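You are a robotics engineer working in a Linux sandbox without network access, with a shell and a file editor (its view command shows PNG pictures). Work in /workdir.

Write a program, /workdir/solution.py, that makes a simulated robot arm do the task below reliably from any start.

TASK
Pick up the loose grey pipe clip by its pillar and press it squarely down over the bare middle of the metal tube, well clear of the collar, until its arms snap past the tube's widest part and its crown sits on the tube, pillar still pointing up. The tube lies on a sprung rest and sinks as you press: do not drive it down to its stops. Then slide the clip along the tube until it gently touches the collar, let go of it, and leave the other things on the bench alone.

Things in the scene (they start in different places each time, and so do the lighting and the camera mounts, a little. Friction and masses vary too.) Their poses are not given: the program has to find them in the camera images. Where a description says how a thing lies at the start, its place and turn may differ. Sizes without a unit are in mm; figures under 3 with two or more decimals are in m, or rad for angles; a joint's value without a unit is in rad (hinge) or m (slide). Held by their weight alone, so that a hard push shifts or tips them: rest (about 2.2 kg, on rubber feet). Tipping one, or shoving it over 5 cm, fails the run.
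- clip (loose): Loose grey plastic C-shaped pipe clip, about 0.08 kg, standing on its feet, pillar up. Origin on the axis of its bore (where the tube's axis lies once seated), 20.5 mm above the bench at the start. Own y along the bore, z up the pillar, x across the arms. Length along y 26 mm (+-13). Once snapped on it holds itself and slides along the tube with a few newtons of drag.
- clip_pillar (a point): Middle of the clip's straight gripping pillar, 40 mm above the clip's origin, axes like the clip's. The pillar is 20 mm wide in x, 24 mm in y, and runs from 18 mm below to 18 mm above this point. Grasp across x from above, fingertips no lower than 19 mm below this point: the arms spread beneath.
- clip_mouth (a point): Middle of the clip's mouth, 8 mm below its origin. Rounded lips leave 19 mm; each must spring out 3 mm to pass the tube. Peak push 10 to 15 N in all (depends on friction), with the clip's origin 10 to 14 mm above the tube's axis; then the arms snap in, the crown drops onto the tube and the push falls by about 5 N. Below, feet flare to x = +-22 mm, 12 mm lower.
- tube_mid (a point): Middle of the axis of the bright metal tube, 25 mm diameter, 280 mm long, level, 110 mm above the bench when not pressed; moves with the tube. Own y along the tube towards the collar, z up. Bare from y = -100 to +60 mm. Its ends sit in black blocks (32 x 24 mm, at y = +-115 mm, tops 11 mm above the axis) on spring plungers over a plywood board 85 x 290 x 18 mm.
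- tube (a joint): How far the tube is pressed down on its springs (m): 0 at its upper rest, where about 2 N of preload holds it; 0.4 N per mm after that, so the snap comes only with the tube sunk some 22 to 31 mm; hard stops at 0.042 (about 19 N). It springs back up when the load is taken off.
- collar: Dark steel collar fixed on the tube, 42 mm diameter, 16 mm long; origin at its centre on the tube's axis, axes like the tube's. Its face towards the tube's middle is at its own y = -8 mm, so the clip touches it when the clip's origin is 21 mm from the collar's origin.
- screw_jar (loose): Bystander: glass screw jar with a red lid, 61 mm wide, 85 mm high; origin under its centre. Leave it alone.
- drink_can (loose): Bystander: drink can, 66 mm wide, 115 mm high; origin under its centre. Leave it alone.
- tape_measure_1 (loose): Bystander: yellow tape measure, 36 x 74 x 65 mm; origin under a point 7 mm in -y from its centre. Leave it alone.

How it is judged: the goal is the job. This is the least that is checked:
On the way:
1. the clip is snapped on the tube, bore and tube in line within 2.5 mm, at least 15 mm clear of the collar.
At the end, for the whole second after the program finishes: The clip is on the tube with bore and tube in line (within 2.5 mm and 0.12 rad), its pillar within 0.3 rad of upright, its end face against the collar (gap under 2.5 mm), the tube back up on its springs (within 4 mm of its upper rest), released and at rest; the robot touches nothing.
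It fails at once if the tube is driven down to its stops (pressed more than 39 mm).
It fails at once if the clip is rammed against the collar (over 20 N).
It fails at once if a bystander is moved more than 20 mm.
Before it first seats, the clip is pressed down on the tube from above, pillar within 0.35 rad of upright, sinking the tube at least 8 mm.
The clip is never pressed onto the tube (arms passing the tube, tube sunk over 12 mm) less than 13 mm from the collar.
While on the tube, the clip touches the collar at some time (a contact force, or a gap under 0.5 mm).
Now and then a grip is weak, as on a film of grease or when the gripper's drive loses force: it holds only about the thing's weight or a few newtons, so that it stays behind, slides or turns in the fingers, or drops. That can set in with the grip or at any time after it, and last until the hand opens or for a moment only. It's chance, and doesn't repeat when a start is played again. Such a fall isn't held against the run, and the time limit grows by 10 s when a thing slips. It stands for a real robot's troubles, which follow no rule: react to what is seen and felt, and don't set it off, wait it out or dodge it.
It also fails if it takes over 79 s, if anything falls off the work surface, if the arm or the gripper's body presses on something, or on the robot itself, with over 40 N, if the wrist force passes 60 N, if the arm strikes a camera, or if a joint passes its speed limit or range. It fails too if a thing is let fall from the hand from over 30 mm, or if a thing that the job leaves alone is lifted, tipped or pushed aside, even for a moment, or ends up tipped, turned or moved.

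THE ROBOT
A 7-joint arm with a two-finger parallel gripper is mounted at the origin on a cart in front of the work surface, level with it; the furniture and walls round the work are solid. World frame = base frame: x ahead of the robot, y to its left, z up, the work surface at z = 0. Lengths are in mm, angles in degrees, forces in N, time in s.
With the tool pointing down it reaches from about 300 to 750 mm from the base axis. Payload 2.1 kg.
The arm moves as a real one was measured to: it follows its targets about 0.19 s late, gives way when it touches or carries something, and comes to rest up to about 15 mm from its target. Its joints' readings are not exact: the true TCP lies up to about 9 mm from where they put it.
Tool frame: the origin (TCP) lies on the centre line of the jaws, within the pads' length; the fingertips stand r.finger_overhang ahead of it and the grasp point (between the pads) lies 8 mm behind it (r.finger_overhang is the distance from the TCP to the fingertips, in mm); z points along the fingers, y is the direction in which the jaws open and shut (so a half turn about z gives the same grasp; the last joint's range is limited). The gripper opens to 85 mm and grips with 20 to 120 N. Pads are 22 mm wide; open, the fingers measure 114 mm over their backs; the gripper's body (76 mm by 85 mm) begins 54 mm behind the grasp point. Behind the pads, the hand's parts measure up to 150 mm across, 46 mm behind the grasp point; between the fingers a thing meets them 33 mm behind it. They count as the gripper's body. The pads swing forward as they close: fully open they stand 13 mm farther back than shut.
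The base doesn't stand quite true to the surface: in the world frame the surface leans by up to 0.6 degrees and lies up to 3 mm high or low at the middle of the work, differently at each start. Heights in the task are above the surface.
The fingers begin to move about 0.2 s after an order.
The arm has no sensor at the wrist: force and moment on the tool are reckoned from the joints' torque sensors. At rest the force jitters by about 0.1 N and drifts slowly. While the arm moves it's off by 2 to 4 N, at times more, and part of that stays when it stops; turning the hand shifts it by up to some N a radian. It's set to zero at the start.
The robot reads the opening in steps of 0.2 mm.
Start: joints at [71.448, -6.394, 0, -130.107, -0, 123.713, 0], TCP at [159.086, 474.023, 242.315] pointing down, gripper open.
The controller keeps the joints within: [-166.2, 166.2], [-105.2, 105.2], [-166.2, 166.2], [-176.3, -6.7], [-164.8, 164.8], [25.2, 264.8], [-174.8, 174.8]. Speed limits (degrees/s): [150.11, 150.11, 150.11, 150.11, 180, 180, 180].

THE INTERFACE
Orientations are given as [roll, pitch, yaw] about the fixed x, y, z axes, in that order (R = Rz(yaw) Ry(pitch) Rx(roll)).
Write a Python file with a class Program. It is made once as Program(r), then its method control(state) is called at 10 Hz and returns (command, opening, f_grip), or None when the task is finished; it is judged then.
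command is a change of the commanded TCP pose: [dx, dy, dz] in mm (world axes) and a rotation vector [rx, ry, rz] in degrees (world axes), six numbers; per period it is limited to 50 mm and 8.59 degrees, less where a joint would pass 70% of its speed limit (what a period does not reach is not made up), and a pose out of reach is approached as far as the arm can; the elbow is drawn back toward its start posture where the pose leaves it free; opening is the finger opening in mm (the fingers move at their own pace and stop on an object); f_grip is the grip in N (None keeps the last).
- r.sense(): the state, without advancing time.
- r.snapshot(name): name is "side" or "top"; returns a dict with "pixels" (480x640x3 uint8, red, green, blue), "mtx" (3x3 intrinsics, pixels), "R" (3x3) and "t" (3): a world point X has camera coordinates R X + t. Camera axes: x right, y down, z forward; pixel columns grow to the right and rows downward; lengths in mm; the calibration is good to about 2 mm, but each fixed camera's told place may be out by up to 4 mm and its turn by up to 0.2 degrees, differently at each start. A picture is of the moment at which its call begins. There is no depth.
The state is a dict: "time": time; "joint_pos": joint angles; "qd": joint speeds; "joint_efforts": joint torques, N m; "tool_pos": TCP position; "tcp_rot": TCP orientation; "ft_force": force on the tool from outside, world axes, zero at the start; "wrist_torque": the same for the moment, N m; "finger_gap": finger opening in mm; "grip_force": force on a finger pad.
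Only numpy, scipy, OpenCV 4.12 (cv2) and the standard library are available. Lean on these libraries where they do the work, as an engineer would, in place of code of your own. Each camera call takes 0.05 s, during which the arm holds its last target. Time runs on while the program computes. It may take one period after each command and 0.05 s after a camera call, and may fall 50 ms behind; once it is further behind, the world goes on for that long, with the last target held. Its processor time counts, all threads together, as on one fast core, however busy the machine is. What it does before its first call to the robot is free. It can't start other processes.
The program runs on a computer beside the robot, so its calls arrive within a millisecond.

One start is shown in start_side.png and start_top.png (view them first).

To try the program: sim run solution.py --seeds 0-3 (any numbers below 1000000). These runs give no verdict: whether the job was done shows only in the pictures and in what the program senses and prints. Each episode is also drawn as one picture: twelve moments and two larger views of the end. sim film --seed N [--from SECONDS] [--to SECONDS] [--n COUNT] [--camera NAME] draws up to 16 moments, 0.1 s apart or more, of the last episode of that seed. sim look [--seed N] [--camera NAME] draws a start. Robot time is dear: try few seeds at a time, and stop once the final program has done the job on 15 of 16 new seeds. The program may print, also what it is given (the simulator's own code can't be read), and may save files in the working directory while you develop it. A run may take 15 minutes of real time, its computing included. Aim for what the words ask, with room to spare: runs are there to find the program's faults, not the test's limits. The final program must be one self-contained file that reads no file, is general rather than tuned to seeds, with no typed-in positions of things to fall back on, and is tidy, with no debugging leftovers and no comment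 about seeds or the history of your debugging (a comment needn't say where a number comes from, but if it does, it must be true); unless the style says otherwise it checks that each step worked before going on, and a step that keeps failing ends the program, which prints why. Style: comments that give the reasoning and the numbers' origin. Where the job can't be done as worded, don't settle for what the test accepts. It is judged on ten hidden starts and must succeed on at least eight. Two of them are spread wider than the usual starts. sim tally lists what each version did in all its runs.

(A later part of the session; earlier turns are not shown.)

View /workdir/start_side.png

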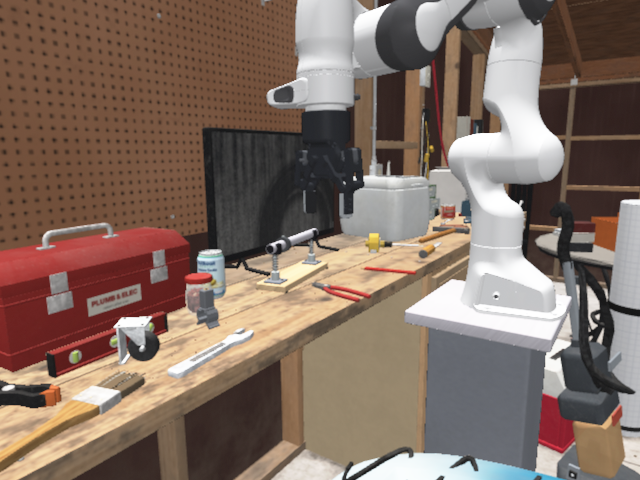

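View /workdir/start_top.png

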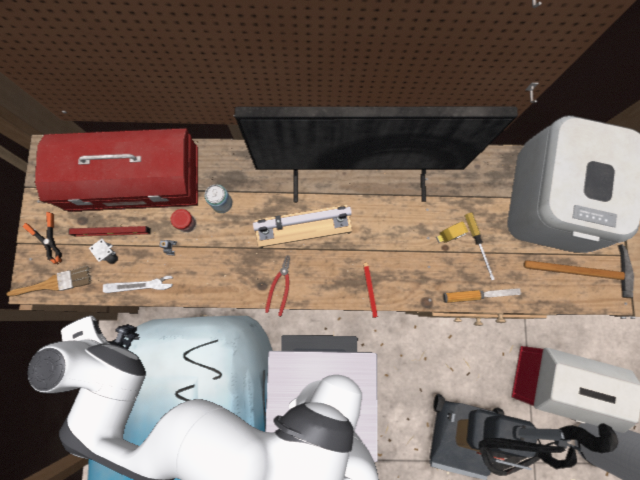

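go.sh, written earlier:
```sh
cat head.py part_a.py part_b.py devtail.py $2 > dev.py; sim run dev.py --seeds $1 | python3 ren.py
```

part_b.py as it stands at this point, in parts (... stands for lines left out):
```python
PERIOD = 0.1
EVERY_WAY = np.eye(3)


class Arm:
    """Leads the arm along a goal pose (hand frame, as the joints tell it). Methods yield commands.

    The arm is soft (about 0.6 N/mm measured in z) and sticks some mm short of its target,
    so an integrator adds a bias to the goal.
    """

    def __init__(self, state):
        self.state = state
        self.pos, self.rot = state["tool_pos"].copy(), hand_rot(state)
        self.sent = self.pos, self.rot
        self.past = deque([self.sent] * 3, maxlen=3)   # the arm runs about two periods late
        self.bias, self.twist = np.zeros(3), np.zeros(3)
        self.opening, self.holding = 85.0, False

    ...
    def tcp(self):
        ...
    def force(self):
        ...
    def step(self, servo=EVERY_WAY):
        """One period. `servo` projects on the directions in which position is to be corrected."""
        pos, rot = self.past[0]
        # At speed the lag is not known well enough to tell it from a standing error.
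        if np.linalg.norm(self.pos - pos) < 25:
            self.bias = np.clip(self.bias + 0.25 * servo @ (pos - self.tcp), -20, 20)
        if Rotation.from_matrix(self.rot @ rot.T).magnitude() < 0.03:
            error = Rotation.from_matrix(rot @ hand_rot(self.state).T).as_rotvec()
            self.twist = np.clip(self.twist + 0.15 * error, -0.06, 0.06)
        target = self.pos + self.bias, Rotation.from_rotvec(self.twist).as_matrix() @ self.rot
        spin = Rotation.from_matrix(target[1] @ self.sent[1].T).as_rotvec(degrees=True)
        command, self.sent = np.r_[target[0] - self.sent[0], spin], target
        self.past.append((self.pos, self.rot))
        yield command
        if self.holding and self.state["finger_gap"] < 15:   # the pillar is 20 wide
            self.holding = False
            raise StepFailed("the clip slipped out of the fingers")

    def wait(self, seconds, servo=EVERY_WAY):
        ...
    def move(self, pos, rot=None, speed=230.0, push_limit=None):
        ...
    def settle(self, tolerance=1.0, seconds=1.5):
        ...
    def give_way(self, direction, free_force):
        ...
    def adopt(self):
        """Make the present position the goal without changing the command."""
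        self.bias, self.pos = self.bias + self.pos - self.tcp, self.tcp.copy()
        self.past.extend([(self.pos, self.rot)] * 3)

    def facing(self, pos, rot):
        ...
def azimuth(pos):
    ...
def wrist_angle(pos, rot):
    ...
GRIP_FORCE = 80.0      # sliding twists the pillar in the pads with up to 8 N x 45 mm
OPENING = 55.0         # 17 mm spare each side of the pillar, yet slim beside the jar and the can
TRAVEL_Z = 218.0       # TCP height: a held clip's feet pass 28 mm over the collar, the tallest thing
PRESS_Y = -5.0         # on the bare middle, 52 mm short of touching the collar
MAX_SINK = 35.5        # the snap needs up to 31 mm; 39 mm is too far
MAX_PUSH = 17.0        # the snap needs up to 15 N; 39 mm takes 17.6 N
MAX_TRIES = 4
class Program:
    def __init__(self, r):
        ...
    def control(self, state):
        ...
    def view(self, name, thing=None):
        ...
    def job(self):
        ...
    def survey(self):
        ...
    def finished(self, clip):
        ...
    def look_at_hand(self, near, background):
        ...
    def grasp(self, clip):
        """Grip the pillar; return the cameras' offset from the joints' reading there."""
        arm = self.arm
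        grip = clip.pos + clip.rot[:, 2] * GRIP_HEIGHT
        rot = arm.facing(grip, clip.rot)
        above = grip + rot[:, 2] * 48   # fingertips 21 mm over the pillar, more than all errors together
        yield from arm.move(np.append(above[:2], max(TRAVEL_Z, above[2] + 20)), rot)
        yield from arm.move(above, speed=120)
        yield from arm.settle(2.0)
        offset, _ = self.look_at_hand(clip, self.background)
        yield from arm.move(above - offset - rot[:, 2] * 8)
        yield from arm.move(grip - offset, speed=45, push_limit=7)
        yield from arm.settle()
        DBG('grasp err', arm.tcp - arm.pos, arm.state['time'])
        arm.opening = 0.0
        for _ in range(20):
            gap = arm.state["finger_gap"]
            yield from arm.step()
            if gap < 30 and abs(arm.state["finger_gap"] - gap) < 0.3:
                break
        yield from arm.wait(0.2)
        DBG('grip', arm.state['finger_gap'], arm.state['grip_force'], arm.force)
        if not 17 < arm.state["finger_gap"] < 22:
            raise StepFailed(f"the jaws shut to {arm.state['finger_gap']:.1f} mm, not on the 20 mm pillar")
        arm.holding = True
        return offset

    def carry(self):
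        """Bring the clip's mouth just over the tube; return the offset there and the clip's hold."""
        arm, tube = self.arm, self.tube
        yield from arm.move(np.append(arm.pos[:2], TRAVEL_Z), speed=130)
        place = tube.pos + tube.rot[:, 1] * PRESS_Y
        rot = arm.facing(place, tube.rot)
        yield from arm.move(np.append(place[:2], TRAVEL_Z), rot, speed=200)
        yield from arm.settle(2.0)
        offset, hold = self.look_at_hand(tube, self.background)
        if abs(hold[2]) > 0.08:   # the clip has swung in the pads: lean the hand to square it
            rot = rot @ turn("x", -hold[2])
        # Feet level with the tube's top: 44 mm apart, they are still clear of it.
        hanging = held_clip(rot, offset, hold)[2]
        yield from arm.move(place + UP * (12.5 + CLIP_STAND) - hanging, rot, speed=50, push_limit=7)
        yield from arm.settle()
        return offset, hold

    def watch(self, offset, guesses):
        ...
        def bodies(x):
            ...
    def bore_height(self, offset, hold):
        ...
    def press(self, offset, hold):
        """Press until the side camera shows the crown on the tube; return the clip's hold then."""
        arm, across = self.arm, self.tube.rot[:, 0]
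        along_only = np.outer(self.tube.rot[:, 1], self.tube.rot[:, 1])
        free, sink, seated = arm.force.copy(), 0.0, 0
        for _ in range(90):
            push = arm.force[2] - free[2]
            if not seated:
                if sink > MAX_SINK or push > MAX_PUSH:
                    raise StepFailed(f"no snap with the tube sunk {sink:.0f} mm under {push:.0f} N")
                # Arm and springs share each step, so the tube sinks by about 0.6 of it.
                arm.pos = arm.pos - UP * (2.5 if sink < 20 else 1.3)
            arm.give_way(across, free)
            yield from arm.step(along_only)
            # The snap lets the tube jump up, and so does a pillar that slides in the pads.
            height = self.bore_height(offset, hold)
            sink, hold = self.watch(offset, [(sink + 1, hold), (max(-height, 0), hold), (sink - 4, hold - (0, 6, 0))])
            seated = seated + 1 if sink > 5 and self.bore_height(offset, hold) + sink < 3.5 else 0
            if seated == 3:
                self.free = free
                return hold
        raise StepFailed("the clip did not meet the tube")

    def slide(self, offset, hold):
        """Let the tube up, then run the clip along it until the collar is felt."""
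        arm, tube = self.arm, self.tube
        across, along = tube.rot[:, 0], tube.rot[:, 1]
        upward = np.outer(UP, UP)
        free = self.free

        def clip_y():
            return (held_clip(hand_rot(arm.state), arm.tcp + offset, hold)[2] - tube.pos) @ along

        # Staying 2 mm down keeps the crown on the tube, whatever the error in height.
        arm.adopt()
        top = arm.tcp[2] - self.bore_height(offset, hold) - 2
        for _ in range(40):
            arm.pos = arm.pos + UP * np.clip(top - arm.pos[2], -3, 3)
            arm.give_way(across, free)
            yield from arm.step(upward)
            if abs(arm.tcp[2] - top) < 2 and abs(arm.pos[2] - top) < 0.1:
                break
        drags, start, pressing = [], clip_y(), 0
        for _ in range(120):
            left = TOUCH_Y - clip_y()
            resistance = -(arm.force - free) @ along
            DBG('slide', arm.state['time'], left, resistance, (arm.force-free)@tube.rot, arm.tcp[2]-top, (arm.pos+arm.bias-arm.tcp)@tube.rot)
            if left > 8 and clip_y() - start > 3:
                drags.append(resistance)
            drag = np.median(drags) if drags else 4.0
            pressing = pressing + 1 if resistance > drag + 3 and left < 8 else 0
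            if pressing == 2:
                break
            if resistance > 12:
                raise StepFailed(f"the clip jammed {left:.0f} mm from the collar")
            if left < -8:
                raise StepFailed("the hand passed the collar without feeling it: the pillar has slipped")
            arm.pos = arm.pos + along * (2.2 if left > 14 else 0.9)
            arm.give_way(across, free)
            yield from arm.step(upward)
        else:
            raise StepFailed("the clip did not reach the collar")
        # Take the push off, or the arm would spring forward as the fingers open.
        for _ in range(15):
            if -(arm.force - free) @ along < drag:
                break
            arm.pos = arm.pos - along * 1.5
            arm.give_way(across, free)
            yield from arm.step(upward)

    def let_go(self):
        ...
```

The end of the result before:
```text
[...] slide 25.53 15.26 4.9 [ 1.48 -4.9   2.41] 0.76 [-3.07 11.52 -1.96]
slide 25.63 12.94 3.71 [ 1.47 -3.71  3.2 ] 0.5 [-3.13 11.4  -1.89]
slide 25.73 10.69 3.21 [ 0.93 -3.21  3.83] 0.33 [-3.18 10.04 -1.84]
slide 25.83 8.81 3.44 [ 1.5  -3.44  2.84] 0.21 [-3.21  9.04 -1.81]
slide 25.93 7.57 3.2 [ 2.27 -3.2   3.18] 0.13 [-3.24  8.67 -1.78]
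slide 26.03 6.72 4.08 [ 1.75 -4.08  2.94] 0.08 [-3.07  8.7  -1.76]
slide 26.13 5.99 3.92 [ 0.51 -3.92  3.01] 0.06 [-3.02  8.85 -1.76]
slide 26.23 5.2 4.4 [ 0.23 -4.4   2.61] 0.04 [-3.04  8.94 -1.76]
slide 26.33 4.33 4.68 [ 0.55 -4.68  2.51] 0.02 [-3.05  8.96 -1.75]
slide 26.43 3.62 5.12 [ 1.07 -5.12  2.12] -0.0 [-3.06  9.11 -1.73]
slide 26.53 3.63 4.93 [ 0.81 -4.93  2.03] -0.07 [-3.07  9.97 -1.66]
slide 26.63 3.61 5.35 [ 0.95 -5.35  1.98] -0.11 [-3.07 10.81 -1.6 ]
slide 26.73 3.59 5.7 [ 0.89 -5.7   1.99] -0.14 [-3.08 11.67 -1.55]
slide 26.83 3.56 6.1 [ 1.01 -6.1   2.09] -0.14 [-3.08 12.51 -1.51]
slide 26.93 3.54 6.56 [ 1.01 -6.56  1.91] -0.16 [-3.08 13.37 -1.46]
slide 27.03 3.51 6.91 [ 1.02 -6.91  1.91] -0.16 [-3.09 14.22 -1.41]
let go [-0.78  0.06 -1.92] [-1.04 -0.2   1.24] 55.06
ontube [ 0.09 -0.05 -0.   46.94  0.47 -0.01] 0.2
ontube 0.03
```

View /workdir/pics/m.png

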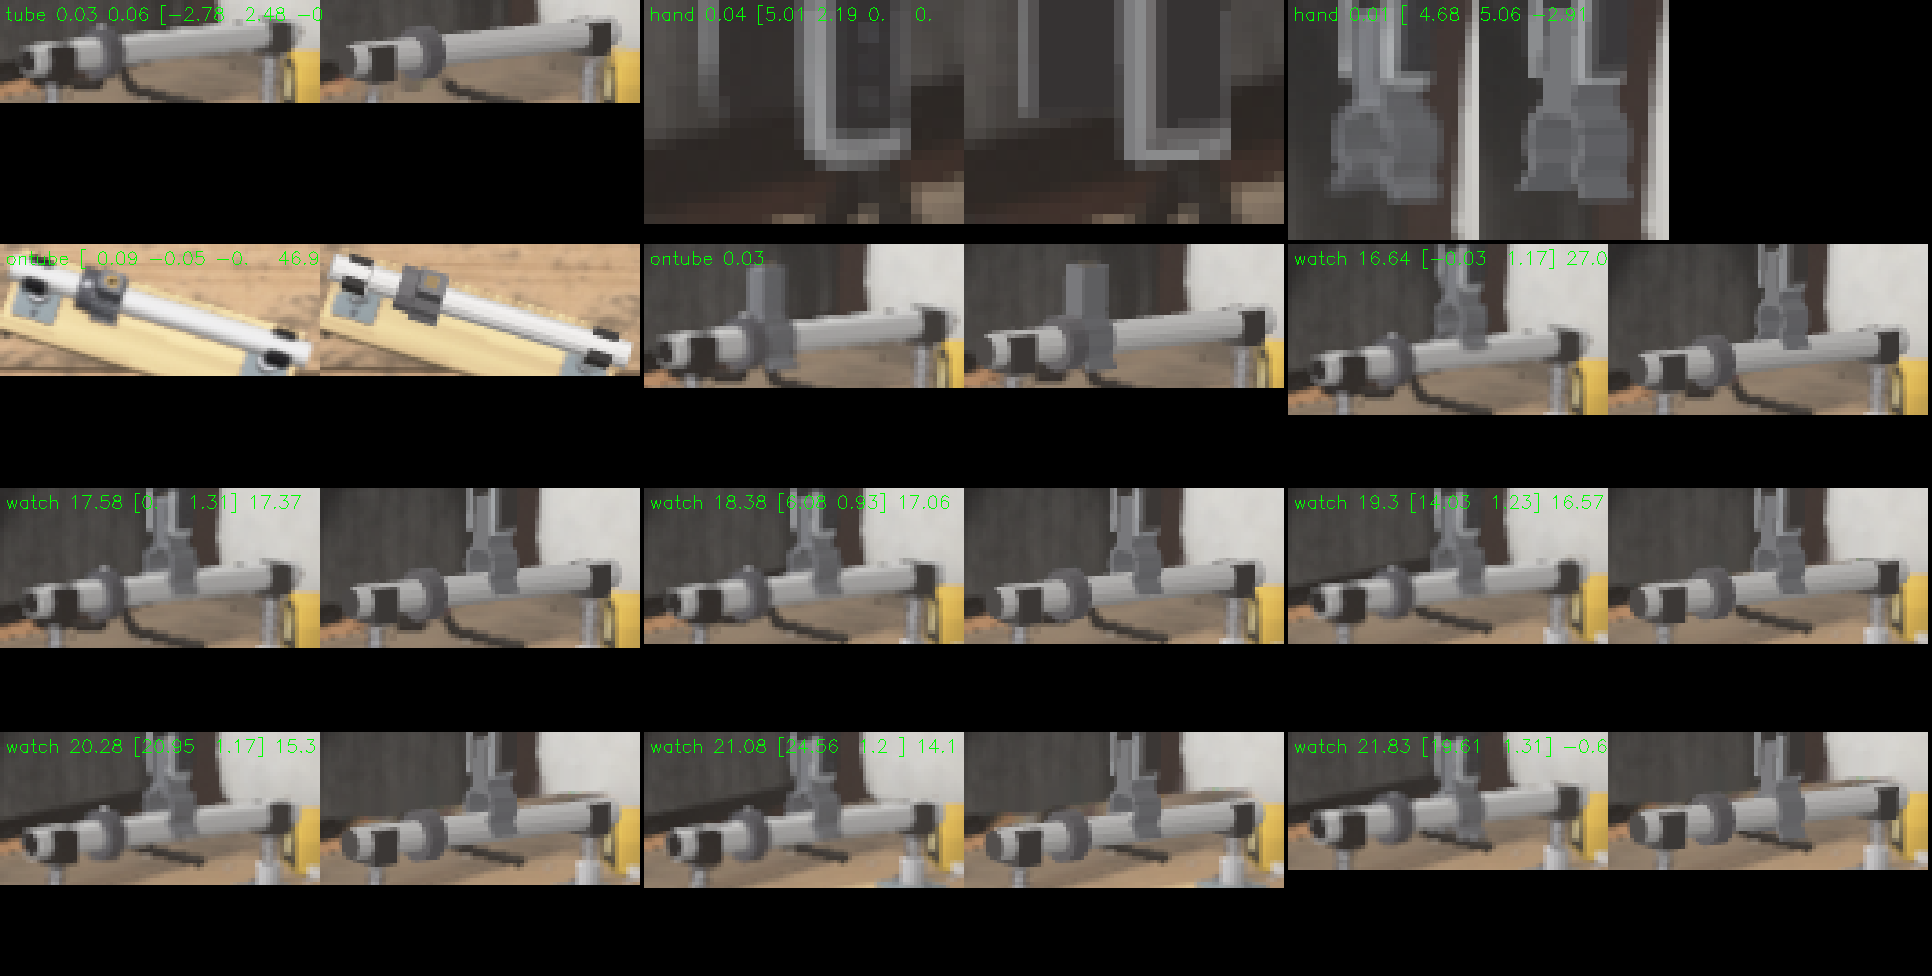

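```bash
cd /workdir; cat > lg.py <<'E'
import pickle,sys,numpy as np
np.set_printoptions(precision=1,suppress=True,linewidth=200,floatmode='fixed')
log,shots,P,L=pickle.load(open(f'data/s{sys.argv[1]}_r.pkl','rb'))
for l in log[::int(sys.argv[4]) if len(sys.argv)>4 else 1]:
    if float(sys.argv[2])<l['time']<float(sys.argv[3]): print('%.2f'%l['time'],l['goal'],'err',l['tool_pos']-l['goal'],'b',l['bias'],l['tcp_rot'],'F',l['ft_force'],'%.1f %.0f'%(l['finger_gap'],l['grip_force']),l['joint_pos'][[0,2,6]])
E
python3 lg.py 11 4.5 16.2
```

```text
4.56 [537.8 281.7 106.5] err [2.2 1.6 3.6] b [3.0 4.3 2.5] [-180.0    0.5   66.9] F [ 0.5 -0.8 -0.1] 55.1 0 [ 38.2 -10.9 -42.7]
4.66 [537.8 281.7 106.5] err [2.1 1.6 0.1] b [2.4 3.9 2.4] [-179.9    0.4   66.9] F [ 0.6 -0.6  0.9] 55.1 0 [ 37.7 -10.4 -42.7]
4.76 [537.8 281.7 106.5] err [ 2.4  1.8 -0.3] b [1.9 3.5 2.3] [-179.9    0.2   66.8] F [ 0.7 -0.4  1.0] 55.1 0 [ 37.3 -10.0 -42.7]
4.86 [537.8 281.7 106.5] err [ 2.9  2.1 -0.4] b [1.3 3.1 2.4] [-179.8    0.1   66.8] F [ 0.4 -0.2  1.3] 55.1 0 [ 36.9  -9.7 -42.7]
4.96 [537.8 281.7 106.5] err [ 3.0  2.3 -0.5] b [0.6 2.6 2.5] [-179.8   -0.0   66.7] F [ 0.6 -0.1  0.7] 55.1 0 [ 36.5  -9.3 -42.7]
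5.06 [537.8 281.7 106.5] err [ 2.9  2.4 -1.0] b [-0.2  2.0  2.6] [-179.7   -0.2   66.7] F [ 0.4 -0.2  1.1] 55.1 0 [ 36.2  -9.0 -42.7]
5.16 [537.8 281.7 106.5] err [ 2.6  2.5 -1.6] b [-0.9  1.4  2.9] [-179.6   -0.2   66.7] F [ 0.1 -0.5  0.9] 55.1 0 [ 35.9  -8.7 -42.7]
5.26 [537.8 281.7 106.5] err [ 2.2  2.5 -2.3] b [-1.6  0.8  3.3] [-179.5   -0.3   66.7] F [ 0.4 -0.6  1.1] 55.1 0 [ 35.6  -8.4 -42.7]
5.36 [537.8 281.7 106.5] err [ 1.7  2.5 -2.8] b [-2.1  0.1  3.8] [-179.5   -0.4   66.7] F [-0.2 -0.8  0.6] 55.1 0 [ 35.3  -8.1 -42.7]
5.46 [537.8 281.7 106.5] err [ 1.1  2.5 -2.9] b [-2.5 -0.5  4.6] [-179.4   -0.4   66.6] F [-0.3 -1.0  0.7] 55.1 0 [ 35.1  -7.8 -42.7]
5.56 [537.8 281.7 106.5] err [ 0.6  2.3 -2.5] b [-2.8 -1.1  5.3] [-179.3   -0.5   66.7] F [-0.1 -0.8  0.4] 55.1 0 [ 34.9  -7.6 -42.7]
5.66 [537.8 281.7 106.5] err [ 0.2  1.9 -1.6] b [-3.0 -1.7  5.9] [-179.4   -0.5   66.8] F [ 0.5 -0.6  0.8] 55.1 0 [ 34.6  -7.4 -42.7]
5.76 [537.8 281.7 106.5] err [-0.0  1.3 -0.7] b [-3.0 -2.2  6.3] [-179.4   -0.5   66.9] F [ 1.0 -1.0  0.4] 55.1 0 [ 34.4  -7.2 -42.7]
5.86 [537.8 281.7 106.5] err [-0.2  0.6  0.1] b [-3.0 -2.5  6.5] [-179.5   -0.4   67.0] F [ 0.7 -1.4  0.3] 55.1 0 [ 34.2  -7.0 -42.7]
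5.96 [537.8 281.7 106.5] err [-0.3  0.1  0.6] b [-3.0 -2.7  6.5] [-179.6   -0.4   67.2] F [ 1.0 -1.3  0.6] 55.1 0 [ 34.0  -6.8 -42.7]
6.16 [538.5 281.8 105.3] err [-1.2 -0.6  2.0] b [-2.9 -2.7  6.3] [-179.7   -0.3   67.4] F [ 0.2 -0.5  0.7] 55.1 0 [ 33.8  -6.5 -42.7]
6.26 [540.1 281.9 102.6] err [-2.9 -0.8  4.6] b [-2.8 -2.6  6.1] [-179.7   -0.3   67.5] F [ 0.2 -0.2  0.8] 55.1 0 [ 33.7  -6.4 -42.7]
6.36 [542.1 282.0  99.3] err [-4.8 -1.2  7.6] b [-2.6 -2.4  5.9] [-179.7   -0.3   67.5] F [-0.1 -0.3  0.9] 55.1 0 [ 33.5  -6.3 -42.7]
6.46 [543.8 282.1  96.5] err [-6.3 -1.7 10.0] b [-2.3 -2.2  5.5] [-179.8   -0.3   67.5] F [ 0.2 -0.3  1.0] 55.1 0 [ 33.3  -6.1 -42.6]
6.56 [544.5 282.2  95.4] err [-6.6 -2.3 10.3] b [-1.7 -1.8  4.5] [-179.8   -0.3   67.4] F [-0.3  0.3  1.4] 55.1 0 [ 33.1  -5.9 -42.5]
6.66 [544.5 282.2  94.0] err [-6.1 -2.7  9.9] b [-0.6 -1.3  2.9] [-179.9   -0.3   67.3] F [-0.9  0.6  1.1] 55.1 0 [ 32.9  -5.7 -42.4]
6.76 [544.5 282.2  90.3] err [-5.8 -2.9 10.8] b [ 0.7 -0.6  1.1] [-179.9   -0.3   67.2] F [-0.6 -0.3  0.4] 55.1 0 [ 32.7  -5.6 -42.2]
6.86 [544.5 282.2  85.0] err [-5.5 -2.9 12.3] b [ 2.2  0.1 -0.3] [-180.0   -0.2   67.2] F [-0.5  0.4  0.4] 55.1 0 [ 32.5  -5.4 -42.1]
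6.96 [544.5 282.2  78.7] err [-5.3 -2.7 13.4] b [ 3.6  0.8 -1.2] [-180.0   -0.2   67.1] F [0.3 0.4 1.0] 55.1 0 [ 32.4  -5.2 -41.9]
7.06 [544.5 282.2  72.0] err [-5.1 -2.5 13.3] b [ 4.9  1.5 -1.6] [180.0  -0.1  67.0] F [-0.1 -0.2  1.5] 55.1 0 [ 32.2  -5.0 -41.8]
7.16 [544.5 282.2  65.7] err [-4.5 -2.2 12.3] b [ 6.2  2.1 -1.7] [180.0  -0.1  67.0] F [-1.1 -0.6  1.7] 55.1 0 [ 32.1  -4.8 -41.7]
7.26 [544.5 282.2  60.4] err [-3.4 -1.7 10.3] b [ 7.3  2.7 -1.6] [180.0  -0.0  66.9] F [0.3 0.0 1.4] 55.1 0 [ 31.9  -4.7 -41.6]
7.36 [544.5 282.2  56.7] err [-2.2 -1.2  7.4] b [ 8.1  3.1 -1.2] [180.0   0.1  66.9] F [ 0.5 -0.6  0.4] 55.1 0 [ 31.8  -4.5 -41.6]
7.46 [544.5 282.2  55.4] err [-0.9 -0.7  3.4] b [ 8.7  3.4 -0.8] [180.0   0.1  66.9] F [-0.3 -0.9  0.8] 55.1 0 [ 31.6  -4.3 -41.5]
7.56 [544.5 282.2  55.4] err [ 0.2 -0.2 -0.0] b [ 8.9  3.6 -0.4] [180.0   0.1  66.9] F [-0.3 -0.9  1.3] 55.1 0 [ 31.5  -4.2 -41.4]
7.66 [544.5 282.2  55.4] err [ 1.1  0.3 -1.3] b [ 8.9  3.6 -0.1] [180.0   0.1  66.9] F [ 0.2 -0.9  1.1] 55.1 0 [ 31.4  -4.1 -41.4]
7.76 [544.5 282.2  55.4] err [ 2.0  0.7 -1.0] b [8.6 3.6 0.3] [179.9   0.1  66.9] F [-0.5 -1.6  0.7] 55.1 0 [ 31.2  -4.0 -41.3]
7.86 [544.5 282.2  55.4] err [ 2.6  1.2 -0.4] b [8.1 3.4 0.5] [179.9  -0.0  66.8] F [ 0.4 -1.1 -0.4] 55.1 0 [ 31.1  -3.8 -41.3]
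7.96 [544.5 282.2  55.4] err [ 2.8  1.3 -0.3] b [7.4 3.1 0.6] [179.9  -0.0  66.8] F [ 0.1 -1.0 -0.1] 55.1 0 [ 31.0  -3.7 -41.2]
8.06 [544.5 282.2  55.4] err [ 2.8  1.3 -0.3] b [6.7 2.8 0.7] [179.9  -0.0  66.8] F [ 0.0 -1.0 -0.0] 55.1 0 [ 30.9  -3.6 -41.2]
8.16 [544.5 282.2  55.4] err [ 2.7  1.4 -0.4] b [6.0 2.4 0.8] [179.9  -0.0  66.8] F [ 0.3 -1.1  0.0] 55.1 0 [ 30.8  -3.5 -41.1]
8.26 [544.5 282.2  55.4] err [ 2.7  1.4 -0.4] b [5.4 2.1 0.9] [179.9  -0.0  66.8] F [ 0.2 -1.3  0.0] 55.1 0 [ 30.7  -3.4 -41.1]
8.36 [544.5 282.2  55.4] err [ 2.7  1.4 -0.4] b [4.7 1.8 1.0] [179.9  -0.0  66.8] F [ 0.3 -1.3  0.0] 55.1 0 [ 30.6  -3.3 -41.1]
8.46 [544.5 282.2  55.4] err [ 2.7  1.4 -0.4] b [4.0 1.4 1.1] [179.9  -0.0  66.8] F [ 0.2 -1.3  0.0] 55.1 0 [ 30.6  -3.2 -41.0]
8.56 [544.5 282.2  55.4] err [ 2.7  1.3 -0.5] b [3.4 1.1 1.2] [179.9  -0.0  66.8] F [ 0.1 -1.3 -0.2] 55.1 0 [ 30.5  -3.2 -41.0]
8.66 [544.5 282.2  55.4] err [ 2.7  1.3 -0.5] b [2.7 0.7 1.3] [179.9  -0.0  66.8] F [ 0.2 -1.2 -0.2] 55.1 0 [ 30.4  -3.1 -40.9]
8.76 [544.5 282.2  55.4] err [ 2.7  1.3 -0.5] b [2.0 0.4 1.4] [179.9  -0.0  66.8] F [ 0.0 -1.3 -0.3] 55.1 0 [ 30.3  -3.0 -40.9]
8.86 [544.5 282.2  55.4] err [ 2.6  1.3 -0.5] b [1.4 0.1 1.6] [179.9  -0.0  66.8] F [ 0.0 -1.2 -0.1] 55.1 0 [ 30.3  -2.9 -40.9]
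8.96 [544.5 282.2  55.4] err [ 2.5  1.2 -0.7] b [ 0.7 -0.2  1.7] [180.0  -0.0  66.8] F [-0.3 -1.3 -0.0] 55.1 0 [ 30.2  -2.9 -40.8]
9.06 [544.5 282.2  55.4] err [ 2.1  1.0 -1.0] b [ 0.1 -0.5  1.9] [180.0   0.0  66.8] F [ 0.0 -1.5  0.3] 55.1 0 [ 30.1  -2.8 -40.8]
9.16 [544.5 282.2  55.4] err [ 1.6  0.8 -1.4] b [-0.4 -0.8  2.1] [-180.0    0.1   66.8] F [ 0.1 -1.5  0.6] 55.1 0 [ 30.1  -2.7 -40.8]
9.26 [544.5 282.2  55.4] err [ 1.2  0.6 -1.8] b [-0.8 -1.0  2.5] [-179.9    0.1   66.8] F [ 0.2 -1.1  0.6] 41.8 0 [ 30.0  -2.7 -40.8]
9.36 [544.5 282.2  55.4] err [ 1.0  0.4 -2.0] b [-1.2 -1.1  2.9] [-179.9    0.1   66.8] F [ 0.6 -1.0  1.0] 26.7 0 [ 30.0  -2.6 -40.7]
9.46 [544.5 282.2  55.4] err [ 1.3  0.3 -1.6] b [-1.4 -1.2  3.4] [-180.0    0.1   66.8] F [-0.4 -0.4  0.8] 18.8 78 [ 29.9  -2.6 -40.7]
9.56 [544.5 282.2  55.4] err [ 1.2  0.3 -1.7] b [-1.7 -1.3  3.8] [-180.0    0.1   66.8] F [-0.3 -0.4  1.0] 18.8 78 [ 29.8  -2.5 -40.7]
9.66 [544.5 282.2  55.4] err [ 1.2  0.3 -1.7] b [-2.0 -1.4  4.3] [-180.0    0.1   66.8] F [-0.3 -0.4  1.2] 18.8 78 [ 29.8  -2.5 -40.7]
9.76 [544.5 282.2  55.4] err [ 1.2  0.3 -1.7] b [-2.3 -1.4  4.7] [-180.0    0.1   66.8] F [-0.2 -0.2  1.0] 18.8 78 [ 29.8  -2.4 -40.6]
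9.86 [544.5 282.2  58.1] err [ 1.0  0.3 -4.4] b [-2.6 -1.5  5.1] [-180.0    0.1   66.8] F [-0.5 -0.1  1.0] 18.8 78 [ 29.7  -2.4 -40.6]
9.96 [544.5 282.2  65.7] err [  0.7   0.4 -11.7] b [-2.9 -1.6  5.5] [-180.0    0.1   66.8] F [-1.2 -0.2 -0.1] 18.8 78 [ 29.7  -2.3 -40.6]
10.06 [544.5 282.2  77.3] err [  1.0   0.8 -21.2] b [-3.0 -1.7  5.9] [179.9  -0.1  66.8] F [-1.0 -0.0 -0.6] 18.8 78 [ 29.6  -2.3 -40.6]
10.16 [544.5 282.2  92.1] err [  2.9   2.0 -29.8] b [-3.0 -1.7  5.9] [179.6  -0.5  66.9] F [ 0.0 -1.3 -0.3] 18.8 78 [ 29.6  -2.3 -40.5]
10.26 [544.5 282.2 109.0] err [  4.6   3.2 -36.1] b [-3.0 -1.7  5.9] [179.3  -0.9  66.9] F [-0.0  0.0 -1.0] 18.8 78 [ 29.6  -2.2 -40.5]
10.36 [544.5 282.2 127.3] err [  4.6   3.5 -39.7] b [-3.0 -1.7  5.9] [179.3  -1.0  66.9] F [ 0.3  0.2 -1.2] 18.8 78 [ 29.6  -2.2 -40.5]
10.46 [544.5 282.2 146.0] err [  3.4   3.1 -40.7] b [-3.0 -1.7  5.9] [179.4  -1.0  66.9] F [-0.1 -0.3 -1.2] 18.8 78 [ 29.6  -2.2 -40.4]
10.56 [544.5 282.2 164.3] err [  2.0   2.7 -39.2] b [-3.0 -1.7  5.9] [179.5  -0.9  66.9] F [-0.1 -1.5 -1.1] 18.8 78 [ 29.5  -2.2 -40.4]
10.66 [544.5 282.2 181.3] err [  1.1   2.4 -35.9] b [-3.0 -1.7  5.9] [179.6  -0.9  66.9] F [ 0.1 -1.0 -0.2] 18.8 78 [ 29.5  -2.2 -40.3]
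10.76 [544.5 282.2 196.0] err [  0.4   2.3 -31.2] b [-3.0 -1.7  5.9] [179.7  -0.8  66.9] F [ 0.6 -0.5  0.1] 18.8 78 [ 29.5  -2.2 -40.2]
10.86 [544.5 282.2 207.6] err [ -0.1   2.1 -25.4] b [-3.0 -1.7  5.9] [179.8  -0.7  66.9] F [-0.1 -1.2 -0.1] 18.8 78 [ 29.5  -2.1 -40.2]
10.96 [544.5 282.2 215.3] err [ -0.5   2.0 -18.5] b [-3.0 -1.7  5.9] [179.9  -0.6  66.9] F [ 0.6 -1.4 -0.3] 18.8 78 [ 29.5  -2.1 -40.1]
11.06 [544.5 282.2 218.0] err [ -0.8   1.9 -10.2] b [-2.9 -2.2  5.7] [179.9  -0.6  66.9] F [-0.1 -0.7  0.1] 18.8 78 [ 29.5  -2.1 -40.0]
11.16 [544.0 279.3 218.0] err [-0.4  4.6 -3.4] b [-2.7 -2.7  5.6] [179.9  -0.5  66.9] F [-0.5  0.2 -0.7] 18.8 78 [ 29.4  -2.1 -40.0]
11.26 [542.6 271.1 218.0] err [ 1.0 11.6 -1.1] b [-2.5 -3.1  5.8] [179.9  -0.4  66.9] F [ 0.3 -0.5 -0.6] 18.8 78 [ 29.4  -2.1 -40.0]
11.36 [540.5 258.3 218.0] err [ 3.8 21.2 -1.3] b [-2.3 -3.2  6.0] [180.0  -0.2  66.7] F [ 0.2  0.7 -0.2] 18.8 78 [ 29.1  -2.1 -40.0]
11.46 [537.7 241.3 218.0] err [ 7.9 31.4 -2.1] b [-2.3 -3.2  6.0] [180.0   0.1  66.4] F [ 0.6  0.6 -0.3] 18.8 78 [ 28.5  -2.1 -40.1]
11.56 [534.3 220.9 218.0] err [11.1 39.9 -3.3] b [-2.3 -3.2  6.0] [-179.9    0.4   66.4] F [-0.6  1.5 -0.6] 18.8 78 [ 27.6  -2.1 -41.1]
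11.66 [530.4 197.8 218.0] err [13.3 45.7 -3.7] b [-2.3 -3.2  6.0] [-179.6    0.7   66.6] F [-0.3  1.6 -0.7] 18.8 78 [ 26.5  -2.4 -42.7]
11.76 [526.2 172.4 218.0] err [14.7 48.8 -3.2] b [-2.3 -3.2  6.0] [-179.3    1.1   67.0] F [ 0.5  1.1 -0.2] 18.8 78 [ 25.2  -3.0 -45.0]
11.86 [521.7 145.4 218.0] err [15.2 50.2 -2.0] b [-2.3 -3.2  6.0] [-179.0    1.3   67.5] F [-0.4  1.5 -0.7] 18.8 78 [ 23.8  -3.8 -47.7]
11.96 [517.0 117.5 218.0] err [15.6 50.8 -0.6] b [-2.3 -3.2  6.0] [-178.9    1.3   68.1] F [-0.8  0.0  0.6] 18.8 78 [ 22.3  -4.8 -50.7]
12.06 [512.3  89.3 218.0] err [15.8 50.5  0.3] b [-2.3 -3.2  6.0] [-178.9    1.2   68.7] F [ 0.6  1.1 -0.2] 18.8 78 [ 20.7  -5.9 -53.9]
12.16 [507.6  61.4 218.0] err [15.4 49.3  0.7] b [-2.3 -3.2  6.0] [-179.0    1.0   69.3] F [-0.1 -0.3  0.3] 18.8 78 [ 19.1  -7.1 -57.3]
12.26 [503.2  34.5 218.0] err [14.4 47.3  0.8] b [-2.3 -3.2  6.0] [-179.1    0.7   70.0] F [-0.2 -0.4 -0.4] 18.8 78 [ 17.4  -8.3 -60.8]
12.36 [498.9   9.1 218.0] err [13.0 44.3  0.8] b [-2.3 -3.2  6.0] [-179.2    0.5   70.6] F [-0.2  0.1 -0.1] 18.8 78 [ 15.7  -9.6 -64.2]
12.46 [495.1 -14.1 218.0] err [11.2 40.4  0.9] b [-2.3 -3.2  6.0] [-179.3    0.3   71.2] F [ 0.7  1.4 -0.3] 18.8 78 [ 13.9 -10.9 -67.7]
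12.56 [491.7 -34.5 218.0] err [ 9.2 35.8  1.0] b [-2.3 -3.2  6.0] [-179.5    0.1   71.8] F [ 0.2 -0.2 -0.2] 18.8 78 [ 12.3 -12.0 -70.9]
12.66 [488.8 -51.4 218.0] err [ 7.2 30.2  1.1] b [-2.3 -3.2  6.0] [-179.6   -0.1   72.3] F [-0.5 -0.6 -2.1] 18.8 78 [ 10.7 -13.0 -73.9]
12.76 [486.7 -64.3 218.0] err [ 5.0 23.8  1.2] b [-2.3 -3.2  6.0] [-179.7   -0.2   72.8] F [-0.0 -0.6 -0.6] 18.8 78 [  9.2 -13.8 -76.6]
12.86 [485.3 -72.5 218.0] err [ 3.0 16.3  1.2] b [-2.3 -3.2  6.0] [-179.8   -0.3   73.2] F [-0.4  0.0 -0.6] 18.8 78 [  7.9 -14.4 -78.7]
12.96 [484.8 -75.3 218.0] err [1.0 7.9 1.1] b [-2.2 -2.0  5.7] [-179.9   -0.4   73.5] F [ 0.2 -0.7 -1.1] 18.8 78 [  6.8 -14.6 -80.4]
13.06 [484.8 -75.3 218.0] err [-0.5  1.4  0.9] b [-1.9 -1.2  5.5] [-179.9   -0.4   73.7] F [-0.1  0.5 -0.6] 18.8 78 [  6.0 -14.7 -81.3]
13.16 [484.8 -75.3 218.0] err [-1.0 -0.7  0.6] b [-1.7 -0.9  5.2] [-179.9   -0.4   73.8] F [ 0.1  0.7 -0.1] 18.8 78 [  5.7 -14.6 -81.7]
13.26 [484.8 -75.3 218.0] err [-1.0  0.0  0.3] b [-1.4 -0.7  5.1] [-180.0   -0.4   74.0] F [-0.4 -0.0 -0.4] 18.8 78 [  5.6 -14.4 -81.7]
13.59 [485.1 -75.3 216.6] err [-0.9  2.7  1.6] b [-1.2 -0.7  5.0] [180.0  -0.3  74.3] F [-0.1 -0.3 -0.5] 18.8 78 [  5.0 -13.5 -81.7]
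13.69 [485.7 -75.2 212.8] err [-1.4  2.4  5.2] b [-1.0 -1.4  5.0] [179.9  -0.3  74.3] F [ 0.1 -0.5 -0.7] 18.8 78 [  4.8 -13.3 -81.7]
13.79 [486.6 -75.2 207.4] err [-2.4  2.1  9.8] b [-0.9 -2.0  5.0] [179.8  -0.3  74.3] F [-0.2 -0.3 -0.7] 18.8 78 [  4.5 -13.0 -81.7]
13.89 [487.6 -75.1 201.0] err [-3.8  1.7 14.2] b [-0.7 -2.6  4.8] [179.7  -0.3  74.2] F [ 0.1 -0.2 -0.8] 18.8 78 [  4.1 -12.6 -81.7]
13.99 [488.7 -75.0 194.2] err [-5.2  1.0 17.2] b [-0.2 -3.1  4.3] [179.5  -0.2  74.2] F [ 0.1 -0.4  0.4] 18.8 78 [  3.6 -12.3 -81.7]
14.09 [489.8 -74.9 187.7] err [-5.9  0.2 17.9] b [ 0.6 -3.4  3.3] [179.5  -0.1  74.1] F [ 0.2 -0.5  1.2] 18.8 78 [  3.2 -11.9 -81.7]
14.19 [490.7 -74.8 182.3] err [-5.8 -0.6 16.0] b [ 1.5 -3.5  2.1] [179.5   0.1  74.1] F [0.4 0.5 0.7] 18.8 78 [  2.8 -11.5 -81.7]
14.29 [491.3 -74.7 178.6] err [-5.0 -1.3 12.1] b [ 2.5 -3.4  1.1] [179.6   0.3  74.1] F [-1.2  0.1  0.4] 18.8 78 [  2.5 -11.2 -81.7]
14.39 [491.5 -74.7 177.2] err [-3.8 -1.8  6.3] b [ 3.3 -3.1  0.3] [179.7   0.5  74.1] F [-0.4 -1.0  0.2] 18.8 78 [  2.1 -10.8 -81.7]
14.49 [491.5 -74.7 177.2] err [-2.9 -2.0  0.5] b [ 4.1 -2.7  0.1] [179.8   0.7  74.2] F [-0.0 -1.0  0.1] 18.8 78 [  1.8 -10.4 -81.7]
14.59 [491.5 -74.7 177.2] err [-2.5 -2.0 -2.8] b [ 4.7 -2.2  0.3] [179.9   0.8  74.2] F [ 0.6 -0.8  0.2] 18.8 78 [  1.5 -10.1 -81.7]
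14.69 [491.5 -74.7 177.2] err [-2.4 -1.9 -3.8] b [ 5.4 -1.7  1.0] [179.9   0.8  74.2] F [ 0.3 -0.3  1.2] 18.8 78 [  1.2  -9.7 -81.7]
14.79 [491.5 -74.7 177.2] err [-2.1 -1.6 -3.6] b [ 6.0 -1.2  1.9] [179.9   0.8  74.2] F [ 0.3 -0.2  1.2] 18.8 78 [  0.9  -9.4 -81.7]
14.89 [491.5 -74.7 177.2] err [-1.4 -1.3 -2.9] b [ 6.5 -0.8  2.8] [179.8   0.7  74.1] F [-0.3  0.1  0.9] 18.8 78 [  0.6  -9.1 -81.7]
14.99 [491.5 -74.7 177.2] err [-0.4 -0.9 -2.1] b [ 6.9 -0.5  3.6] [179.7   0.6  74.0] F [-0.4 -0.3  0.1] 18.8 78 [  0.3  -8.8 -81.7]
15.09 [491.5 -74.7 177.2] err [ 0.5 -0.6 -1.4] b [ 7.0 -0.3  4.1] [179.6   0.5  74.0] F [-0.4 -0.1  0.0] 18.8 78 [  0.0  -8.5 -81.8]
15.19 [491.5 -74.7 177.2] err [ 1.2 -0.3 -0.8] b [ 6.8 -0.1  4.5] [179.6   0.4  73.9] F [-0.0 -0.1 -0.1] 18.8 78 [ -0.2  -8.3 -81.8]
15.29 [491.5 -74.7 177.2] err [ 1.7 -0.2 -0.4] b [ 6.5 -0.0  4.6] [179.5   0.3  73.9] F [-0.1 -0.3  0.1] 18.8 78 [ -0.5  -8.0 -81.9]
15.39 [491.5 -74.7 177.2] err [ 1.8 -0.1 -0.2] b [6.1 0.0 4.7] [179.5   0.2  73.8] F [-0.3 -0.2  0.2] 18.8 78 [ -0.8  -7.8 -81.9]
15.49 [491.5 -74.7 177.2] err [ 1.8 -0.1 -0.2] b [5.7 0.0 4.8] [179.5   0.1  73.8] F [-0.4 -0.2  0.1] 18.8 78 [ -1.0  -7.5 -82.0]
15.59 [491.5 -74.7 177.2] err [ 1.8 -0.2 -0.2] b [5.2 0.1 4.9] [179.5   0.1  73.8] F [-0.3 -0.2 -0.0] 18.8 78 [ -1.3  -7.3 -82.1]
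15.69 [491.5 -74.7 177.2] err [ 1.8 -0.3 -0.2] b [4.7 0.1 4.9] [179.5   0.1  73.8] F [-0.0 -0.2 -0.1] 18.8 78 [ -1.5  -7.1 -82.1]
15.79 [491.5 -74.7 177.2] err [ 1.8 -0.3 -0.2] b [4.3 0.2 5.0] [179.5   0.0  73.8] F [ 0.1 -0.4  0.2] 18.8 78 [ -1.7  -6.9 -82.2]
15.89 [491.5 -74.7 177.2] err [ 1.8 -0.3 -0.2] b [3.8 0.3 5.0] [179.5   0.0  73.8] F [ 0.1 -0.5  0.2] 18.8 78 [ -1.9  -6.7 -82.2]
15.99 [491.5 -74.7 174.7] err [ 1.8 -0.3  2.3] b [3.8 0.2 5.0] [179.6   0.0  73.8] F [ 0.0 -0.5  0.1] 18.8 78 [ -2.1  -6.5 -82.2]
16.14 [491.5 -74.7 172.2] err [ 1.8 -0.3  4.8] b [3.8 0.2 5.0] [179.6  -0.0  73.8] F [ 0.1 -0.5  0.0] 18.8 78 [ -2.4  -6.2 -82.3]
```

```bash
cd /workdir; python3 - <<'E'
s=open('part_b.py').read()
s=s.replace('''        if np.linalg.norm(self.pos - pos) < 25:
            self.bias = np.clip(self.bias + 0.25 * servo @ (pos - self.tcp), -20, 20)
''','''        error = (pos - self.tcp) * (np.linalg.norm(self.pos - pos) < 25)
        self.bias = np.clip(self.bias + servo @ (0.22 * error + 0.55 * (error - self.error)), -25, 25)
        self.error = error
''').replace("self.bias, self.twist = np.zeros(3), np.zeros(3)","self.bias, self.error, self.twist = np.zeros((3, 3))")
s=s.replace("so an integrator adds a bias to the goal.","so a PI loop adds a bias to the goal, with gains low enough for the 0.19 s lag.")
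s=s.replace("        self.past.extend([(self.pos, self.rot)] * 3)\n","        self.past.extend([(self.pos, self.rot)] * 3)\n        self.error = np.zeros(3)\n")
s=s.replace('''        yield from arm.move(above - offset - rot[:, 2] * 8)
''','''        yield from arm.move(above - offset - rot[:, 2] * 8)
        yield from arm.settle(1.5, 1.0)
''')
s=s.replace("left > 8 and","left > 12 and").replace("and left < 8 else","and left < 12 else").replace("left < -8","left < -10").replace("left > 14","left > 16")
s=s.replace('''        yield from arm.settle()
        return offset, hold''','''        yield from arm.settle()
        DBG('place err', arm.tcp - arm.pos, arm.state['time'])
        return offset, hold''')
s=s.replace('''        # Take the push off''','''        DBG('touch', left, drag, resistance)
        # Take the push off''').replace("                self.free = free\n","                self.free = free\n                DBG('seated', sink, self.bore_height(offset, hold) + sink, hold, arm.force - free)\n")
open('part_b.py','w').write(s)
E
sh go.sh 0-5
```

```text
seed 0: ran (33.15 s, 1.55 s of it while the program computed)
  peaks (forces smoothed over 0.04 s; joint_speed as a share of its limit): {'wrist_N': 9.88, 'joint_speed': 0.28}
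  printed:
    tube 0.02 0.04 [-0.51 -1.1  -0.01] [0.42 1.72]
    cap [0.5  3.16] 32.84 0.29
    hand 0.04 [-4.46 -2.92  0.    0.    0.  ] [ 3.67  2.74 -3.23] [0.07]
    grasp err [0.5  0.45 0.09] 8.72
    grip 18.84 78.01 [ 2.59 -6.55  1.51]
    cap [-1.24  3.12] 32.98 0.26
    hand 0.07 [-2.99  0.36  0.14  2.7   0.14] [2.58 1.54 0.33] [0.26 0.47 0.27 0.26 0.46 0.29 0.31 0.49 0.35]
    place err [-1.14  0.23  0.19] 15.48
    seated 16.2 0.53 [0.14 2.07 0.14] [-0.65  1.85  9.08]
    touch -3.17 3.8 6.98
    let go [0.   0.41 0.05] [-2.41 -9.47 -1.02] 55.06
    ontube [ 0.07 -0.08 -0.   47.13  0.36  0.01] 0.25
    ontube 0.02
    Seen: gap to the collar -0.1 mm, bore 0.4 mm above the axis, lean 0.01 rad
    Done: the clip is on the tube, against the collar.
    KEY 3156502 t 31.3833
seed 1: ran (34.84 s, 1.39 s of it while the program computed)
  peaks (forces smoothed over 0.04 s; joint_speed as a share of its limit): {'wrist_N': 13.03, 'joint_speed': 0.25}
  printed:
    tube 0.03 0.03 [-3.19 -0.19 -0.01] [ 0.67 -0.43]
    cap [-6.23 -0.38] 33.0 0.23
    hand 0.03 [-0.1  -1.53  0.    0.    0.  ] [-3.49  4.43 -0.17] [0.06]
    grasp err [ 0.08  0.5  -1.32] 8.15
    grip 19.87 10.71 [-4.13  0.82  0.16]
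    cap [-6.32 -4.32] 32.89 0.15
    hand 0.02 [-2.96  1.66  4.07  1.89 -0.04] [-1.42  7.49  2.46] [0.05 0.21 0.14 0.13 0.26 0.22 0.21 0.3  0.28]
    place err [ 0.34  0.15 -0.03] 14.97
    seated 23.63 -0.31 [ 4.07 -5.88 -0.04] [-1.15 -0.65 12.95]
    touch -1.29 4.74 8.55
    let go [-4.    0.98 -3.17] [-3.33  3.79  0.5 ] 55.06
    ontube [ 0.01  0.01 -0.   47.   -0.    0.  ] 0.26
    ontube 0.03
    Seen: gap to the collar -0.0 mm, bore -0.0 mm above the axis, lean 0.00 rad
    Done: the clip is on the tube, against the collar.
    KEY 2254125 t 33.1667
seed 2: ran (36.78 s, 1.77 s of it while the program computed)
  peaks (forces smoothed over 0.04 s; joint_speed as a share of its limit): {'wrist_N': 12.95, 'joint_speed': 0.25}
  printed:
    tube 0.03 0.04 [-1.3   2.89  0.03] [-0.97  1.84]
    cap [-1.04  2.75] 33.1 0.46
    hand 0.05 [-3.74 -1.87  0.    0.    0.  ] [ 2.25  3.05 -1.78] [0.16]
    grasp err [0.94 0.56 0.08] 8.86
    grip 18.84 79.02 [ 0.02 -1.41  2.48]
    cap [-2.36  3.03] 33.2 0.5
    hand 0.02 [-5.56  4.78 -3.07  5.09  0.06] [4.29 3.62 4.88] [0.07 0.22 0.24 0.09 0.23 0.26 0.19 0.26 0.29]
    place err [ 0.14  0.37 -0.55] 17.29
    seated 22.92 -1.71 [-3.07  4.34  0.06] [-2.5   0.91 13.23]
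    touch 2.62 4.52 8.27
    let go [-0.27  2.92 -2.13] [ 0.52 -0.27 -0.36] 55.06
    ontube [ 0.13 -0.2   0.   46.8   0.16 -0.02] 0.19
    ontube 0.03
    Seen: gap to the collar 0.2 mm, bore 0.2 mm above the axis, lean 0.02 rad
    Done: the clip is on the tube, against the collar.
    KEY 3534699 t 34.9833
seed 3: ran (35.69 s, 1.04 s of it while the program computed)
  peaks (forces smoothed over 0.04 s; joint_speed as a share of its limit): {'wrist_N': 12.52, 'joint_speed': 0.33}
  printed:
    tube 0.02 0.03 [-1.84  1.5  -0.02] [-0.67 -0.47]
    cap [ 0.13 -1.86] 33.19 0.21
    hand 0.07 [4.38 3.47 0.   0.   0.  ] [-2.79 -3.43  3.41] [0.11]
    grasp err [ 1.39  1.42 -0.57] 9.72
    grip 18.84 78.49 [-0.99 -2.11 -0.52]
    cap [-0.74  0.43] 33.07 0.19
    hand 0.03 [-0.3   6.56  2.66  5.29 -0.03] [-0.73  1.61  6.76] [0.09 0.21 0.21 0.11 0.24 0.21 0.16 0.26 0.25]
    place err [ 0.33 -0.11 -0.48] 17.15
    seated 22.31 0.97 [ 2.66  3.81 -0.03] [-0.18 -0.59 11.65]
    touch 0.75 4.55 8.08
    let go [-3.83  2.6  -3.16] [-1.06 -1.53 -0.94] 55.06
    ontube [ 0.04 -0.15 -0.   47.08  0.6   0.01] 0.15
    ontube 0.02
    Seen: gap to the collar -0.1 mm, bore 0.6 mm above the axis, lean 0.01 rad
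    Done: the clip is on the tube, against the collar.
    KEY 2893354 t 33.95
seed 4: ran (35.33 s, 1.53 s of it while the program computed)
  peaks (forces smoothed over 0.04 s; joint_speed as a share of its limit): {'wrist_N': 11.64, 'joint_speed': 0.4}
  printed:
    tube 0.03 0.08 [-2.18 -0.31  0.01] [-0.73 -0.36]
    cap [-4.49 -1.42] 32.85 0.22
    hand 0.06 [ 0.91 -4.2   0.    0.    0.  ] [-3.9   2.69 -3.14] [0.11]
    grasp err [ 0.42  0.06 -0.04] 8.43
    grip 18.63 78.02 [ 2.52 -0.23  1.04]
    cap [-4.69 -5.16] 33.1 0.34
    hand 0.04 [-2.1  -1.78 -5.8   3.82  0.02] [-1.38  5.68 -1.2 ] [0.17 0.24 0.29 0.18 0.24 0.3  0.29 0.31 0.37]
    place err [ 0.75  0.33 -1.04] 16.71
    seated 21.29 0.0 [-5.8   1.35  0.02] [-0.39  0.59 10.31]
    touch 2.7 2.54 6.23
    let go [-0.9   0.   -2.91] [ 1.32 -0.   -0.27] 55.06
    ontube [ 0.09 -0.21  0.   47.45 -0.28  0.01] 0.16
    ontube 0.03
    Seen: gap to the collar -0.5 mm, bore -0.3 mm above the axis, lean 0.01 rad
    Done: the clip is on the tube, against the collar.
    KEY 2854917 t 33.6083
seed 5: ran (35.79 s, 2.14 s of it while the program computed)
  peaks (forces smoothed over 0.04 s; joint_speed as a share of its limit): {'wrist_N': 13.53, 'joint_speed': 0.51}
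  printed:
    tube 0.03 0.04 [-1.12 -1.5   0.01] [-0.38  0.47]
    cap [-1.4  -0.13] 32.98 0.26
    hand 0.03 [ 1.61 -1.06  0.    0.    0.  ] [-2.16  0.03 -0.73] [0.08]
    grasp err [ 0.08  0.49 -1.29] 7.91
    grip 19.87 13.49 [-0.23 -1.76 -0.85]
    cap [-2.39 -1.07] 33.29 0.48
    hand 0.07 [-0.08  1.59 -4.29  0.15  0.01] [-1.48  2.04  1.88] [0.2  0.31 0.39 0.21 0.36 0.39 0.27 0.39 0.43]
    place err [ 0.22  0.09 -0.38] 15.12
    seated 24.79 -0.38 [-4.29 -6.77  0.01] [-1.08  1.3  11.9 ]
    touch 1.98 4.06 7.75
    let go [-0.7   2.3  -0.46] [ 0.39 -0.75 -0.33] 55.06
    ontube [ 0.2  -0.27 -0.   47.48  0.06  0.01] 0.51
    ontube 0.04
    Seen: gap to the collar -0.5 mm, bore 0.1 mm above the axis, lean 0.01 rad
    Done: the clip is on the tube, against the collar.
    KEY 2749871 t 34.0583
seed 0 drawn, picture: /workdir/pics/film_26_0.png
seed 1 drawn, picture: /workdir/pics/film_26_1.png
seed 2 drawn, picture: /workdir/pics/film_26_2.png
seed 3 drawn, picture: /workdir/pics/film_26_3.png
seed 4 drawn, picture: /workdir/pics/film_26_4.png
seed 5 drawn, picture: /workdir/pics/film_26_5.png
6 run
```

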